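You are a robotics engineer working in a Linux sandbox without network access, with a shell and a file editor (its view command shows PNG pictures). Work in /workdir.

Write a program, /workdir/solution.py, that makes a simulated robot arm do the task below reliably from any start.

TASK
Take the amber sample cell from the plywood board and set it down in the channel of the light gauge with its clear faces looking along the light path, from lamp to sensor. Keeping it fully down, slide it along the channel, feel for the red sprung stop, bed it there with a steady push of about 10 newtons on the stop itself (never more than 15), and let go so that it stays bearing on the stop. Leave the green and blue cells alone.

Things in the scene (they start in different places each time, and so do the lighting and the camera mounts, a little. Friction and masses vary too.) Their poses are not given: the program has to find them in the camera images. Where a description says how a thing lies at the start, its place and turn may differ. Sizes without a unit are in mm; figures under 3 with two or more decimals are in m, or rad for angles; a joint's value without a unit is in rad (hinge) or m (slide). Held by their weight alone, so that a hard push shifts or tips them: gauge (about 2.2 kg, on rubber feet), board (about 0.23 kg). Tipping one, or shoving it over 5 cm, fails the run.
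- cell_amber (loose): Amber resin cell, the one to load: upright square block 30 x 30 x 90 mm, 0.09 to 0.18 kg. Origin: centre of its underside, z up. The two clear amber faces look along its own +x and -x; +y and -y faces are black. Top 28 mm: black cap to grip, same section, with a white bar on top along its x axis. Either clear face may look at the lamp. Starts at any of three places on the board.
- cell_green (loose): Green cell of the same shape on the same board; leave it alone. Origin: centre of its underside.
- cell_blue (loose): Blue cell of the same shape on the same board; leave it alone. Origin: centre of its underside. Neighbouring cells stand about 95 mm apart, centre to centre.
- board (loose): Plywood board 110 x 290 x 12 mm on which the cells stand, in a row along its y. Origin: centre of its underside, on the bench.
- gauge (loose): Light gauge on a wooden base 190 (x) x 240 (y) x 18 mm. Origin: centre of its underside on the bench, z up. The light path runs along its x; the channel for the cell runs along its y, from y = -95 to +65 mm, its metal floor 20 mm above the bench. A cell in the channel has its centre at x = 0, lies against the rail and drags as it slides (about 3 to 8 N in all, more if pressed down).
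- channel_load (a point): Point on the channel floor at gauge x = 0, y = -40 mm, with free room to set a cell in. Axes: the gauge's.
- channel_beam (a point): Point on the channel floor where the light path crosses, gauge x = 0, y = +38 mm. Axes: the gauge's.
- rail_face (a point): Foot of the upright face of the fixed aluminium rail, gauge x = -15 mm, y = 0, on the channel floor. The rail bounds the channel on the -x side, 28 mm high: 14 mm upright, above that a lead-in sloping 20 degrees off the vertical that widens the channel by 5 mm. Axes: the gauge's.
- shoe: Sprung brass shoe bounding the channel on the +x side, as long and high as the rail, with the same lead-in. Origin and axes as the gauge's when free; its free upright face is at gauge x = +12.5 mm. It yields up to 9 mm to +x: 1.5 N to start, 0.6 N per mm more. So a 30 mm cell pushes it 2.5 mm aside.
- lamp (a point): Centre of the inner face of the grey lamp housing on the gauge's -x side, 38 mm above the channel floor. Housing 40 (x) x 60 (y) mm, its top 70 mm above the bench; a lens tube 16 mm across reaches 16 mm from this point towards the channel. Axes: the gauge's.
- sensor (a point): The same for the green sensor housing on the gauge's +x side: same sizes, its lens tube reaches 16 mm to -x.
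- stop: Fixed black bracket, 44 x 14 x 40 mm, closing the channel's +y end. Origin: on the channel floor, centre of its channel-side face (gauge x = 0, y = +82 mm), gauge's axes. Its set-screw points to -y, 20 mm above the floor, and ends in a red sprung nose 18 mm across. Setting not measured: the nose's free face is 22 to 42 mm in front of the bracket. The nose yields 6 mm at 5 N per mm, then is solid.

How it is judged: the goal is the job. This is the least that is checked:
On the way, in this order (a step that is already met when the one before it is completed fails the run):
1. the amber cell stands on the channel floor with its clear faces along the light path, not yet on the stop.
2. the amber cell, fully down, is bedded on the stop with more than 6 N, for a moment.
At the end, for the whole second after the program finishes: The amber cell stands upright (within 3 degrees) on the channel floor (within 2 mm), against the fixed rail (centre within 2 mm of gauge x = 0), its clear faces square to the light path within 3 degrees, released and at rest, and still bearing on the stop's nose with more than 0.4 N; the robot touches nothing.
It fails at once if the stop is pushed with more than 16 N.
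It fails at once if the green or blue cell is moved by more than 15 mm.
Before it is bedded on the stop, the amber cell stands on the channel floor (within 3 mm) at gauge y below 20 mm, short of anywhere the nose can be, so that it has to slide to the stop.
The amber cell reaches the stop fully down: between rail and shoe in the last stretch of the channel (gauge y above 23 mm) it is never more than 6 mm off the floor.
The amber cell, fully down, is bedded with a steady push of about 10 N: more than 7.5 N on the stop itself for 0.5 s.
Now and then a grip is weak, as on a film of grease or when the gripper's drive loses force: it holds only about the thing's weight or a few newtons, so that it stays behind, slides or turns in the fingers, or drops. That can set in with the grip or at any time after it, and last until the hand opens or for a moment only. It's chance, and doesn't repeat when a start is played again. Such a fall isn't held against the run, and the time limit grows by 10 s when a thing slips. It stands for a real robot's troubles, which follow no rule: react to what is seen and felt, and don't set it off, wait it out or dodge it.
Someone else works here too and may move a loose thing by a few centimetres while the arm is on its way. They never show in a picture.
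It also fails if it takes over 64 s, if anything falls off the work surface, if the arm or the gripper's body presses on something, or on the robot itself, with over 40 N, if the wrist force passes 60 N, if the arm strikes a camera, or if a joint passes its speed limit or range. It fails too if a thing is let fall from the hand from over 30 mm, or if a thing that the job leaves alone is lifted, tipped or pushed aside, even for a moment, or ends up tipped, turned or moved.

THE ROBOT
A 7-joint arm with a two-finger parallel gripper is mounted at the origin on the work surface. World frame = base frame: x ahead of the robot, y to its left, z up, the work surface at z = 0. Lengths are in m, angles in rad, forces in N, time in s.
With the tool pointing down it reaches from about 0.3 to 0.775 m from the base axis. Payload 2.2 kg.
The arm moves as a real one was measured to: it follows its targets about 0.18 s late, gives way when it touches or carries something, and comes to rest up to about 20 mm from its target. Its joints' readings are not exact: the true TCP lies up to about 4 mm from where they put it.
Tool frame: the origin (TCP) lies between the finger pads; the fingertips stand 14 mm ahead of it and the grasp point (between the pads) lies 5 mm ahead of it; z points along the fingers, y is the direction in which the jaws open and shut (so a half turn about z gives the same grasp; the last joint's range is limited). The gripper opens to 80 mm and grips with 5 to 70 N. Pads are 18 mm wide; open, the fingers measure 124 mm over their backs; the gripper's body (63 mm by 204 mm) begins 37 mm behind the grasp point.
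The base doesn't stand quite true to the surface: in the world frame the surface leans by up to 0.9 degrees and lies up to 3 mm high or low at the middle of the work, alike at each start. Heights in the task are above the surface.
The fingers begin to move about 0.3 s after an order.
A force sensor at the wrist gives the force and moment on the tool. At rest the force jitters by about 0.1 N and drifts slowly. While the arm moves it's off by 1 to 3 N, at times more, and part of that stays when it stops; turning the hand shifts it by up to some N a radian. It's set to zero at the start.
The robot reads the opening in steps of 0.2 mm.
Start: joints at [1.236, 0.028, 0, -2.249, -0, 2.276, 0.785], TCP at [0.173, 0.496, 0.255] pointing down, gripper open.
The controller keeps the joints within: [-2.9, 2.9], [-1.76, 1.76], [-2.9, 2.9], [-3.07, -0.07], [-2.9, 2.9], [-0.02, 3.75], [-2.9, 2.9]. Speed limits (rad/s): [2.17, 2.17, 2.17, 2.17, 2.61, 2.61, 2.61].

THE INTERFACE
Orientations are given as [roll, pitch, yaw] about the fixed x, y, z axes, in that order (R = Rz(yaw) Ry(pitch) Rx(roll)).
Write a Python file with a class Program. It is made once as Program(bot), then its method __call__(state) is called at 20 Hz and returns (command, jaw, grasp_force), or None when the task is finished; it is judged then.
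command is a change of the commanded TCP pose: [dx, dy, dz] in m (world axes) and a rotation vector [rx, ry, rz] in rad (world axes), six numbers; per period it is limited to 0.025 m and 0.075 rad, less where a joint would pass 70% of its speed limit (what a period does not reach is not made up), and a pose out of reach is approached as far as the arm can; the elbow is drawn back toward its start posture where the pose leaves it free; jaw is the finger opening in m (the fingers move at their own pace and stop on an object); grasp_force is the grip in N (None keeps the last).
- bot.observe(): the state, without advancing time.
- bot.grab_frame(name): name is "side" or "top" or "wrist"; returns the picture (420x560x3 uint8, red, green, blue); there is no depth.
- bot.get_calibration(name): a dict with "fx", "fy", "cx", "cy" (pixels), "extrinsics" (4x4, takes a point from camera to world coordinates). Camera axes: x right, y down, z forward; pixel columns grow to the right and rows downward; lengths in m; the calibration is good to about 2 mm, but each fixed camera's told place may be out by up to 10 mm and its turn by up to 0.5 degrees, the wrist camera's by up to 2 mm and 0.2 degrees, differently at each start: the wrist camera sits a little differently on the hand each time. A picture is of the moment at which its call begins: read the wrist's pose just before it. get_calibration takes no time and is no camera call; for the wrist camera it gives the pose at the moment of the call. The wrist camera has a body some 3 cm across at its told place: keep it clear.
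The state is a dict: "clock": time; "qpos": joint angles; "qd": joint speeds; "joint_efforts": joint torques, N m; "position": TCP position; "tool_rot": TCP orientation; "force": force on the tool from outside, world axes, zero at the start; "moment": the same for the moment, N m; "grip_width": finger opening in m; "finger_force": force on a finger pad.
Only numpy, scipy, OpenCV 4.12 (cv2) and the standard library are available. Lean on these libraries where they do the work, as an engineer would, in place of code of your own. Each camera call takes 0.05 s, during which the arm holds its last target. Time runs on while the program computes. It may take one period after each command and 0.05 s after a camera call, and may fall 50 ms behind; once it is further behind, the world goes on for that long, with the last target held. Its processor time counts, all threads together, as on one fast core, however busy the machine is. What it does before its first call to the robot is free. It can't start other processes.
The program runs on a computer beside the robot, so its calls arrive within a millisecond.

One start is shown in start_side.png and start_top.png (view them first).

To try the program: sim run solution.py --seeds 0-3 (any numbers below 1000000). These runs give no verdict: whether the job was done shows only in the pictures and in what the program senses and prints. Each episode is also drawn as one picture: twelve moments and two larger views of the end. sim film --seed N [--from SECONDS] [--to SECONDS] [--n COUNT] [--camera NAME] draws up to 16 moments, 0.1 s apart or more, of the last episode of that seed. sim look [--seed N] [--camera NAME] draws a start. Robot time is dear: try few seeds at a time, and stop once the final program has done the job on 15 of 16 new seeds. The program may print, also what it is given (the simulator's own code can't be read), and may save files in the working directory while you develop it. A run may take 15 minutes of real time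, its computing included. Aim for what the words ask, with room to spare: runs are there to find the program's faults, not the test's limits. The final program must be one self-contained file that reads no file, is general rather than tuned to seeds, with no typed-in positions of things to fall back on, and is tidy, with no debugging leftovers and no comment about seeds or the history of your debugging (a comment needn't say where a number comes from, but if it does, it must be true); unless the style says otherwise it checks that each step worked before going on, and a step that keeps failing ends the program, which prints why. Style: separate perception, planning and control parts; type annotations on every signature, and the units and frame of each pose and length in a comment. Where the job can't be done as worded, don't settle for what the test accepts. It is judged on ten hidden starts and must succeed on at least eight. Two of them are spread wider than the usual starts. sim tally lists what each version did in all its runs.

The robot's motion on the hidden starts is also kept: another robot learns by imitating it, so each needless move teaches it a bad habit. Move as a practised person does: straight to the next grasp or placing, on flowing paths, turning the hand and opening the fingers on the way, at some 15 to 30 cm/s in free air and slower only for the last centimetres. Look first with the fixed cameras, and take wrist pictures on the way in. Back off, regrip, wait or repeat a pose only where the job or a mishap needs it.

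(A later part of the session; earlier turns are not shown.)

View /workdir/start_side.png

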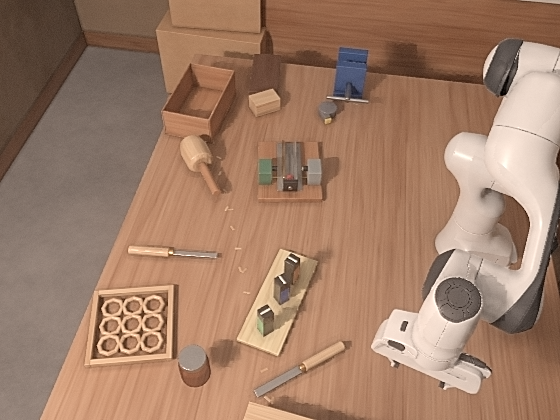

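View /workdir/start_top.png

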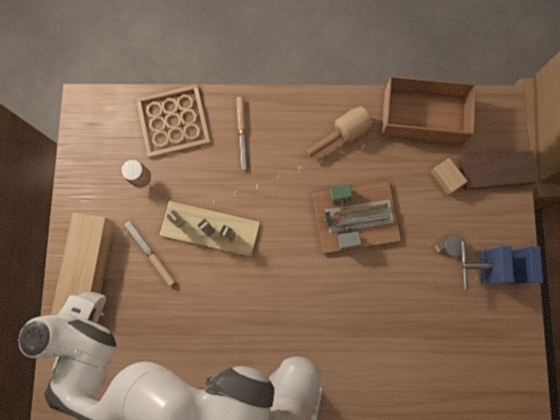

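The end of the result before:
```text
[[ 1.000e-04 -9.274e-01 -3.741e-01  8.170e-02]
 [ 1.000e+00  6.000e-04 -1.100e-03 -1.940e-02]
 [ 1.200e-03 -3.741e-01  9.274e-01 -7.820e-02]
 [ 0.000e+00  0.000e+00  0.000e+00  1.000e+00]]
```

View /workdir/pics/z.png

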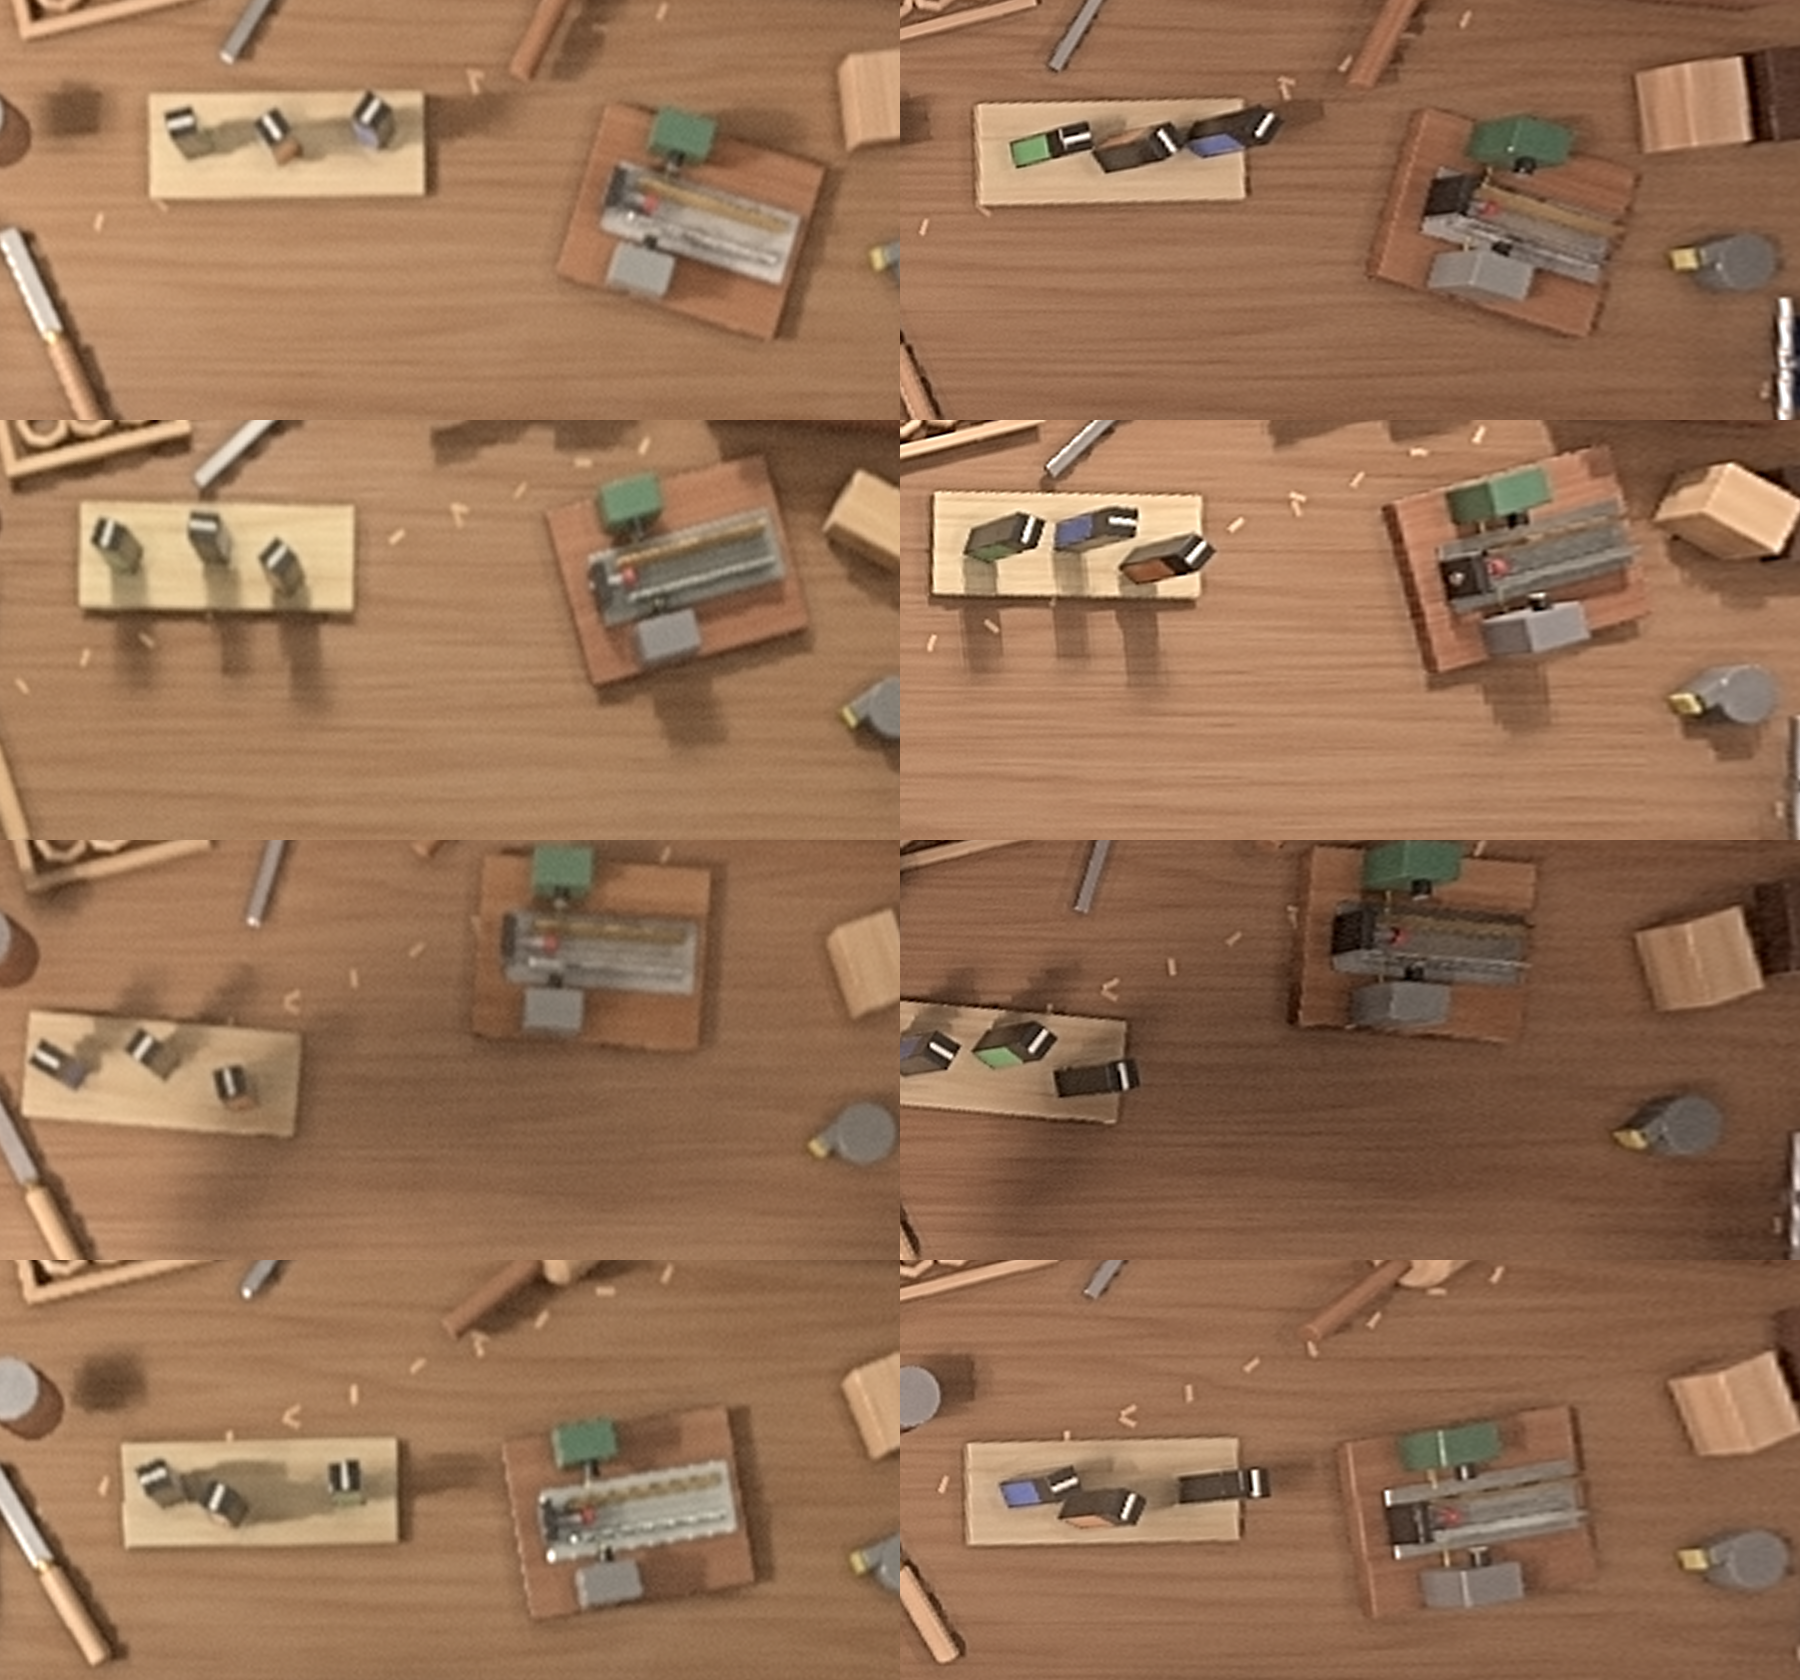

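```bash
cd /workdir; cat > dev/p1.py <<'E'
import pickle,cv2,numpy as np,time
cv2.setNumThreads(1)
def proj(cal,P):
    T=cal['extrinsics']; c=(P-T[:3,3])@T[:3,:3]
    return np.stack([c[...,0]/c[...,2]*cal['fx']+cal['cx'],c[...,1]/c[...,2]*cal['fy']+cal['cy']],-1)
def plan(cal,im,z,lo,size,res):
    n=(np.array(size)/res).astype(int)
    g=np.float32([[0,0],[n[0],0],[n[0],n[1]],[0,n[1]]])
    H=cv2.getPerspectiveTransform(g,proj(cal,np.c_[lo+g*res,[z]*4]).astype('f4'))
    return cv2.warpPerspective(im,H,tuple(n),flags=cv2.INTER_LINEAR|cv2.WARP_INVERSE_MAP,borderMode=cv2.BORDER_REPLICATE)
def capT(yaw,res):
    n=int(.022/res); a=(np.arange(-n*4-2,n*4+2)+.5)*res/4
    X,Y=np.meshgrid(a,a); x=X*np.cos(yaw)+Y*np.sin(yaw); y=-X*np.sin(yaw)+Y*np.cos(yaw)
    out=[]
    for m in ((abs(x)<.012)&(abs(y)<.003),(abs(x)<.012)&(abs(y-.0095)<.003),(abs(x)<.012)&(abs(y+.0095)<.003)):
        m=cv2.resize(m.astype('f4'),None,fx=.25,fy=.25,interpolation=cv2.INTER_AREA); out.append(m/m.sum())
    return out
def caps(cal,im):
    res=.002; lo=np.array([.25,-.55])
    p=plan(cal,im,.102,lo,(.55,1.1),res).astype('f4')
    lo_=np.log(p.min(2)+10); hi=np.log(p.max(2)+10)
    S=[]
    for yaw in np.arange(12)*np.pi/12:
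        b,l,r=capT(yaw,res)
        S.append(cv2.filter2D(lo_,-1,b)-np.maximum(cv2.filter2D(hi,-1,l),cv2.filter2D(hi,-1,r)))
    S=np.array(S); s=S.max(0); out=[]
    for k in range(5):
        i,j=np.unravel_index(s.argmax(),s.shape); out.append((*(lo+np.array([j,i])*res),S[:,i,j].argmax()*15,s[i,j]))
        cv2.circle(s,(int(j),int(i)),14,-9,-1)
    return np.array(out)
if __name__=='__main__':
  np.set_printoptions(precision=3,suppress=True,linewidth=200)
  for i in range(24):
    d=pickle.load(open(f'data/start_{i}.pkl','rb'))
    for c in ('top','side'):
        t=time.time();o=caps(*d[c]); print(i,c,' | '.join('%.3f %.3f %3d %.2f'%tuple(r) for r in o),'%.3f'%(time.time()-t))
E
python3 dev/p1.py
```

```text
0 top 0.594 0.178  30 0.62 | 0.608 0.080 150 0.60 | 0.598 0.270 105 0.56 | 0.306 -0.486   0 0.52 | 0.336 -0.486   0 0.49 0.287
0 side 0.582 0.274 105 1.03 | 0.386 -0.434   0 1.03 | 0.326 -0.434   0 0.99 | 0.596 0.086 150 0.95 | 0.580 0.184  30 0.94 0.281
1 top 0.608 0.342 165 0.48 | 0.582 0.174 135 0.36 | 0.614 0.246  90 0.31 | 0.706 0.300 105 0.29 | 0.684 0.388 105 0.29 0.276
1 side 0.610 0.322 165 0.88 | 0.588 0.154 135 0.86 | 0.618 0.228  90 0.78 | 0.696 0.416 105 0.55 | 0.712 0.354 105 0.50 0.279
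2 top 0.652 0.190  45 0.67 | 0.658 0.318  30 0.60 | 0.342 -0.488   0 0.54 | 0.402 -0.488   0 0.53 | 0.682 0.128 135 0.53 0.277
2 side 0.654 0.196  30 1.02 | 0.656 0.320  30 0.95 | 0.684 0.134 135 0.94 | 0.418 -0.432   0 0.85 | 0.354 -0.430   0 0.79 0.274
3 top 0.630 0.144  15 0.62 | 0.384 -0.498   0 0.59 | 0.312 -0.498   0 0.58 | 0.618 0.240 165 0.56 | 0.588 0.342 150 0.50 0.272
3 side 0.634 0.144  15 1.00 | 0.394 -0.462   0 0.98 | 0.328 -0.462   0 0.95 | 0.616 0.240 150 0.94 | 0.590 0.340 150 0.93 0.275
4 top 0.390 0.010  90 0.61 | 0.472 0.182   0 0.59 | 0.418 0.080  90 0.53 | 0.396 -0.486   0 0.50 | 0.366 -0.486   0 0.40 0.276
4 side 0.398 0.016  90 0.86 | 0.478 0.184   0 0.77 | 0.332 -0.438   0 0.76 | 0.424 0.084  90 0.76 | 0.384 -0.438   0 0.71 0.274
5 top 0.500 0.180  30 0.60 | 0.528 0.270   0 0.55 | 0.538 0.358  75 0.51 | 0.694 0.366 105 0.44 | 0.702 0.336 105 0.37 0.279
5 side 0.530 0.272   0 0.84 | 0.538 0.360  75 0.81 | 0.502 0.182  30 0.80 | 0.716 0.360 105 0.67 | 0.706 0.402 105 0.66 0.282
6 top 0.502 0.404  60 0.50 | 0.512 0.308 135 0.49 | 0.478 0.220  15 0.44 | 0.312 -0.496   0 0.24 | 0.762 0.258  15 0.23 0.287
6 side 0.484 0.226  15 0.94 | 0.520 0.312 135 0.89 | 0.510 0.408  60 0.87 | 0.384 -0.448   0 0.76 | 0.340 -0.446   0 0.64 0.279
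7 top 0.570 0.262  15 0.62 | 0.588 0.180 165 0.60 | 0.410 -0.490   0 0.58 | 0.544 0.352 150 0.49 | 0.380 -0.490   0 0.37 0.292
7 side 0.572 0.264  15 1.03 | 0.544 0.356 150 1.00 | 0.594 0.182 165 1.00 | 0.326 -0.446   0 0.85 | 0.386 -0.446   0 0.75 0.294
8 top 0.404 -0.496   0 0.67 | 0.482 0.234 150 0.65 | 0.376 -0.494   0 0.65 | 0.504 0.106   0 0.65 | 0.302 -0.494   0 0.63 0.270
8 side 0.496 0.094   0 0.86 | 0.392 -0.470   0 0.80 | 0.310 -0.470   0 0.76 | 0.474 0.222 165 0.72 | 0.340 -0.470   0 0.63 0.280
9 top 0.646 0.052 165 0.65 | 0.660 0.132  15 0.62 | 0.364 -0.550  90 0.47 | 0.664 0.226   0 0.43 | 0.384 -0.486   0 0.35 0.288
9 side 0.634 0.070 165 0.64 | 0.646 0.148   0 0.60 | 0.652 0.242   0 0.58 | 0.402 -0.418   0 0.55 | 0.346 -0.418   0 0.44 0.279
10 top 0.378 -0.484   0 0.69 | 0.582 0.182 135 0.57 | 0.548 0.092 150 0.55 | 0.614 0.270 150 0.49 | 0.330 -0.484   0 0.47 0.288
10 side 0.328 -0.428   0 0.83 | 0.384 -0.428   0 0.76 | 0.412 -0.430   0 0.75 | 0.580 0.194 135 0.59 | 0.608 0.282 150 0.58 0.291
11 top 0.598 0.140   0 0.76 | 0.566 0.066  45 0.65 | 0.626 0.232 135 0.46 | 0.298 -0.490   0 0.46 | 0.738 0.258  15 0.44 0.287
11 side 0.622 0.134   0 0.77 | 0.588 0.060  45 0.70 | 0.650 0.226 135 0.65 | 0.412 -0.456   0 0.64 | 0.328 -0.454   0 0.60 0.276
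12 top 0.524 0.394 105 0.61 | 0.516 0.280  30 0.60 | 0.526 0.184 135 0.59 | 0.356 -0.544  90 0.38 | 0.698 0.374 105 0.38 0.273
12 side 0.522 0.388 105 1.01 | 0.518 0.274  30 0.86 | 0.528 0.178 135 0.78 | 0.370 -0.474  90 0.47 | 0.562 -0.016  90 0.45 0.273
13 top 0.418 -0.486   0 0.56 | 0.666 0.136 165 0.53 | 0.366 -0.544  90 0.52 | 0.388 -0.486   0 0.48 | 0.624 0.212  60 0.41 0.274
13 side 0.646 0.126 165 0.84 | 0.566 0.288  15 0.83 | 0.606 0.202  60 0.83 | 0.376 -0.454   0 0.57 | 0.316 -0.454   0 0.52 0.281
14 top 0.432 0.068  15 0.70 | 0.470 0.158 150 0.60 | 0.494 0.220  45 0.54 | 0.688 0.388 105 0.36 | 0.358 -0.550  90 0.35 0.277
14 side 0.480 0.144 150 1.00 | 0.444 0.056  15 0.96 | 0.504 0.206  45 0.86 | 0.340 -0.452   0 0.57 | 0.404 -0.454   0 0.49 0.273
15 top 0.356 -0.540  90 0.37 | 0.502 0.324  15 0.34 | 0.482 0.244  45 0.33 | 0.698 0.164   0 0.32 | 0.728 0.162   0 0.29 0.277
15 side 0.496 0.320  15 0.88 | 0.496 0.416   0 0.82 | 0.478 0.244  60 0.78 | 0.376 -0.444   0 0.58 | 0.332 -0.442   0 0.55 0.270
16 top 0.480 0.078  15 0.67 | 0.462 0.014  75 0.60 | 0.522 0.194  45 0.51 | 0.350 -0.550  90 0.42 | 0.688 0.362 105 0.35 0.276
16 side 0.478 0.012  75 0.84 | 0.496 0.074  15 0.80 | 0.538 0.192  45 0.80 | 0.398 -0.464   0 0.49 | 0.350 -0.464   0 0.46 0.273
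17 top 0.570 0.280  60 0.50 | 0.344 -0.534  90 0.45 | 0.446 0.112 120 0.43 | 0.302 -0.478   0 0.42 | 0.518 0.200 105 0.42 0.275
17 side 0.580 0.260  60 1.07 | 0.456 0.094 120 0.96 | 0.332 -0.462   0 0.96 | 0.528 0.182 105 0.93 | 0.382 -0.462   0 0.79 0.273
18 top 0.406 0.158  75 0.64 | 0.406 0.056  75 0.57 | 0.450 0.242 150 0.55 | 0.358 -0.536  90 0.44 | 0.732 0.418   0 0.42 0.274
18 side 0.406 0.066  75 0.95 | 0.446 0.250 150 0.89 | 0.406 0.168  75 0.88 | 0.394 -0.428   0 0.51 | 0.328 -0.426   0 0.50 0.285
19 top 0.406 -0.476   0 0.87 | 0.550 0.032  15 0.66 | 0.318 -0.476   0 0.59 | 0.552 0.102  45 0.57 | 0.368 -0.548  90 0.53 0.279
19 side 0.556 0.020  15 1.06 | 0.558 0.090  45 0.99 | 0.406 -0.450   0 0.95 | 0.596 0.206 135 0.92 | 0.348 -0.448   0 0.75 0.283
20 top 0.548 0.002  15 0.77 | 0.410 -0.502   0 0.73 | 0.502 0.108 105 0.73 | 0.478 0.198  45 0.63 | 0.322 -0.502   0 0.61 0.298
20 side 0.514 0.110 105 1.12 | 0.562 0.004  15 1.12 | 0.492 0.202  45 1.00 | 0.352 -0.458   0 0.99 | 0.394 -0.458   0 0.83 0.279
21 top 0.334 -0.480   0 0.46 | 0.522 0.060  60 0.42 | 0.400 -0.480   0 0.41 | 0.466 0.138  30 0.40 | 0.424 0.236 135 0.30 0.275
21 side 0.446 0.132  30 0.95 | 0.500 0.054  60 0.94 | 0.402 0.228 135 0.93 | 0.322 -0.440   0 0.84 | 0.396 -0.440   0 0.74 0.274
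22 top 0.512 0.228  90 0.70 | 0.436 0.426  45 0.66 | 0.460 0.334  30 0.64 | 0.350 -0.550  90 0.46 | 0.322 -0.494   0 0.37 0.272
22 side 0.508 0.230  90 0.67 | 0.432 0.426  45 0.67 | 0.454 0.334  30 0.66 | 0.394 -0.446   0 0.62 | 0.334 -0.446   0 0.52 0.271
23 top 0.404 -0.496   0 0.62 | 0.640 0.002 165 0.58 | 0.560 0.184  60 0.57 | 0.330 -0.496   0 0.55 | 0.612 0.094  60 0.52 0.281
23 side 0.608 0.100  75 1.12 | 0.556 0.188  60 0.98 | 0.638 0.010 165 0.97 | 0.394 -0.452   0 0.83 | 0.316 -0.452   0 0.78 0.276
```

```bash
cd /workdir; cat > dev/probe1.py <<'E'
import numpy as np, pickle, time
from scipy.spatial.transform import Rotation as R
class Program:
    def __init__(s,bot):
        s.bot=bot; s.g=s.run(); s.log=[]; s.pics=[]; s.jaw=.056
    def __call__(s,st):
        s.st=st
        return next(s.g,None)
    def to(s,p,T,smooth=True,pic=0):
        a=s.c.copy(); n=int(T*20)
        for i in range(1,n+1):
            u=i/n
            if smooth:u=u*u*(3-2*u)
            q=a+(np.array(p)-a)*u; d=q-s.c; s.c=q
            s.log.append((s.st,q))
            if pic and i%pic==0: s.snap()
            yield [d[0],d[1],d[2],0,0,d[3]],s.jaw,40
    def snap(s):
        s.pics.append((s.bot.observe(),s.bot.get_calibration('wrist'),s.bot.grab_frame('wrist')))
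    def run(s):
        t=time.process_time(); a=np.random.rand(500,500); [np.sin(a) for _ in range(20)]; print('cpu',time.process_time()-t, s.bot.observe()['clock'])
        s.c=np.r_[s.st['position'],s.st['tool_rot'][2]]
        yield from s.to([.588,.181,.17,.52],2.5,pic=10)
        yield from s.to(s.c,1.5); s.snap()
        yield from s.to([.588,.181,.135,.52],.5)
        yield from s.to(s.c,1); s.snap()
        yield from s.to([.588,.181,.2,.52],.5)
        yield from s.to([.5,-.3,.2,-.3],2.5,pic=10)
        yield from s.to(s.c,1); s.snap()
        yield from s.to([.5,-.3,.145,-.3],.5)
        yield from s.to(s.c,1); s.snap()
        yield from s.to([.5,-.3,.1,-.3],1.5,False)
        yield from s.to(s.c,1); s.snap()
        y=np.array([.2955,.955,0,0])
        yield from s.to(s.c+y*.05,2,False)
        yield from s.to(s.c+y*.015,3,False)
        yield from s.to(s.c,1); s.snap()
        yield from s.to(s.c-y*.015,3,False)
        yield from s.to(s.c,1)
        pickle.dump((s.log,s.pics),open('data/probe1.pkl','wb'))
E
sim run dev/probe1.py --seeds 0; python3 -c "import matplotlib; print(matplotlib.__version__)"
cat > dev/plot.py <<'E'
import numpy as np,cv2
COL=[(0,0,220),(0,160,0),(220,0,0),(0,0,0),(200,0,200),(0,160,200)]
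def plot(path,t,panels,W=1600,H=230,marks=()):
    out=[]
    for name,Y in panels:
        Y=np.array(Y,float).reshape(len(t),-1); im=np.full((H,W,3),255,np.uint8)
        lo,hi=np.nanmin(Y),np.nanmax(Y); hi+=1e-6; 
        fx=lambda x:(60+(x-t[0])/(t[-1]-t[0])*(W-70)); fy=lambda y:H-15-(y-lo)/(hi-lo)*(H-30)
        st=10**np.floor(np.log10((hi-lo)/3)); st*= 5 if (hi-lo)/st>20 else 2 if (hi-lo)/st>10 else 1
        for v in np.arange(np.ceil(lo/st)*st,hi,st):
            cv2.line(im,(60,int(fy(v))),(W,int(fy(v))),(225,)*3); cv2.putText(im,'%.4g'%round(v,6),(2,int(fy(v))+4),0,.4,(0,0,0))
        for v in np.arange(np.ceil(t[0]),t[-1]):
            cv2.line(im,(int(fx(v)),0),(int(fx(v)),H),(225,)*3); cv2.putText(im,'%d'%v,(int(fx(v)),H-2),0,.4,(0,0,0))
        for v,n in marks:
            if t[0]<=v<=t[-1]: cv2.line(im,(int(fx(v)),0),(int(fx(v)),H),(200,200,0)); cv2.putText(im,n,(int(fx(v)),28),0,.4,(120,120,0))
        for k in range(Y.shape[1]):
            ok=np.isfinite(Y[:,k]); cv2.polylines(im,[np.int32(np.c_[fx(t),fy(Y[:,k])][ok]*16)],False,COL[k],1,cv2.LINE_AA,4)
        cv2.putText(im,name,(70,14),0,.5,(0,0,0)); im[-1]=0; out.append(im)
    cv2.imwrite(path,np.vstack(out))
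E
cat > dev/a1.py <<'E'
import pickle,numpy as np,cv2
from plot import plot
from scipy.spatial.transform import Rotation as R
log,pics=pickle.load(open('data/probe1.pkl','rb'))
g=lambda k:np.array([l[0][k] for l in log]); c=np.array([l[1] for l in log]); t=g('clock')
re=(R.from_euler('xyz',g('tool_rot'))*R.from_euler('xyz',np.c_[np.pi+0*t,0*t,c[:,3]]).inv()).as_rotvec()
plot('pics/p.png',t,[('cmd',c[:,:3]),('err mm',(g('position')-c[:,:3]).clip(-.02,.02)*1e3),('vel',np.gradient(g('position'),t,axis=0).clip(-.04,.04)*1e3),('rot err deg',np.degrees(re).clip(-3,3)),('F',g('force')),('M',g('moment'))])
print(np.diff(t)[:24],len(pics))
ims=[p[2] for p in pics][2:]; ims=ims[:5]+ims[7:]
cv2.imwrite('pics/w.png',np.vstack([np.hstack(ims[i*3:i*3+3]) for i in range(4)])[...,::-1])
E
python3 dev/a1.py
```

View /workdir/pics/p.png

View /workdir/pics/w.png

```text
seed 0: ran (25.66 s, 0.06 s of it while the program computed)
  peaks (forces smoothed over 0.04 s; joint_speed as a share of its limit): {'wrist_N': 1.43, 'joint_speed': 0.19}
  printed:
    cpu 0.06491233499999999 0.0583
seed 0 drawn, picture: /workdir/pics/film_27_0.png
1 run
[0.1083 0.05   0.05   0.05   0.05   0.05   0.05   0.05   0.05   0.1
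 0.05   0.05   0.05   0.05   0.05   0.05   0.05   0.05   0.05   0.1
 0.05   0.05   0.05   0.05  ] 16
Traceback (most recent call last):
  File "<string>", line 1, in <module>
    import matplotlib; print(matplotlib.__version__)
    ^^^^^^^^^^^^^^^^^
ModuleNotFoundError: No module named 'matplotlib'
```

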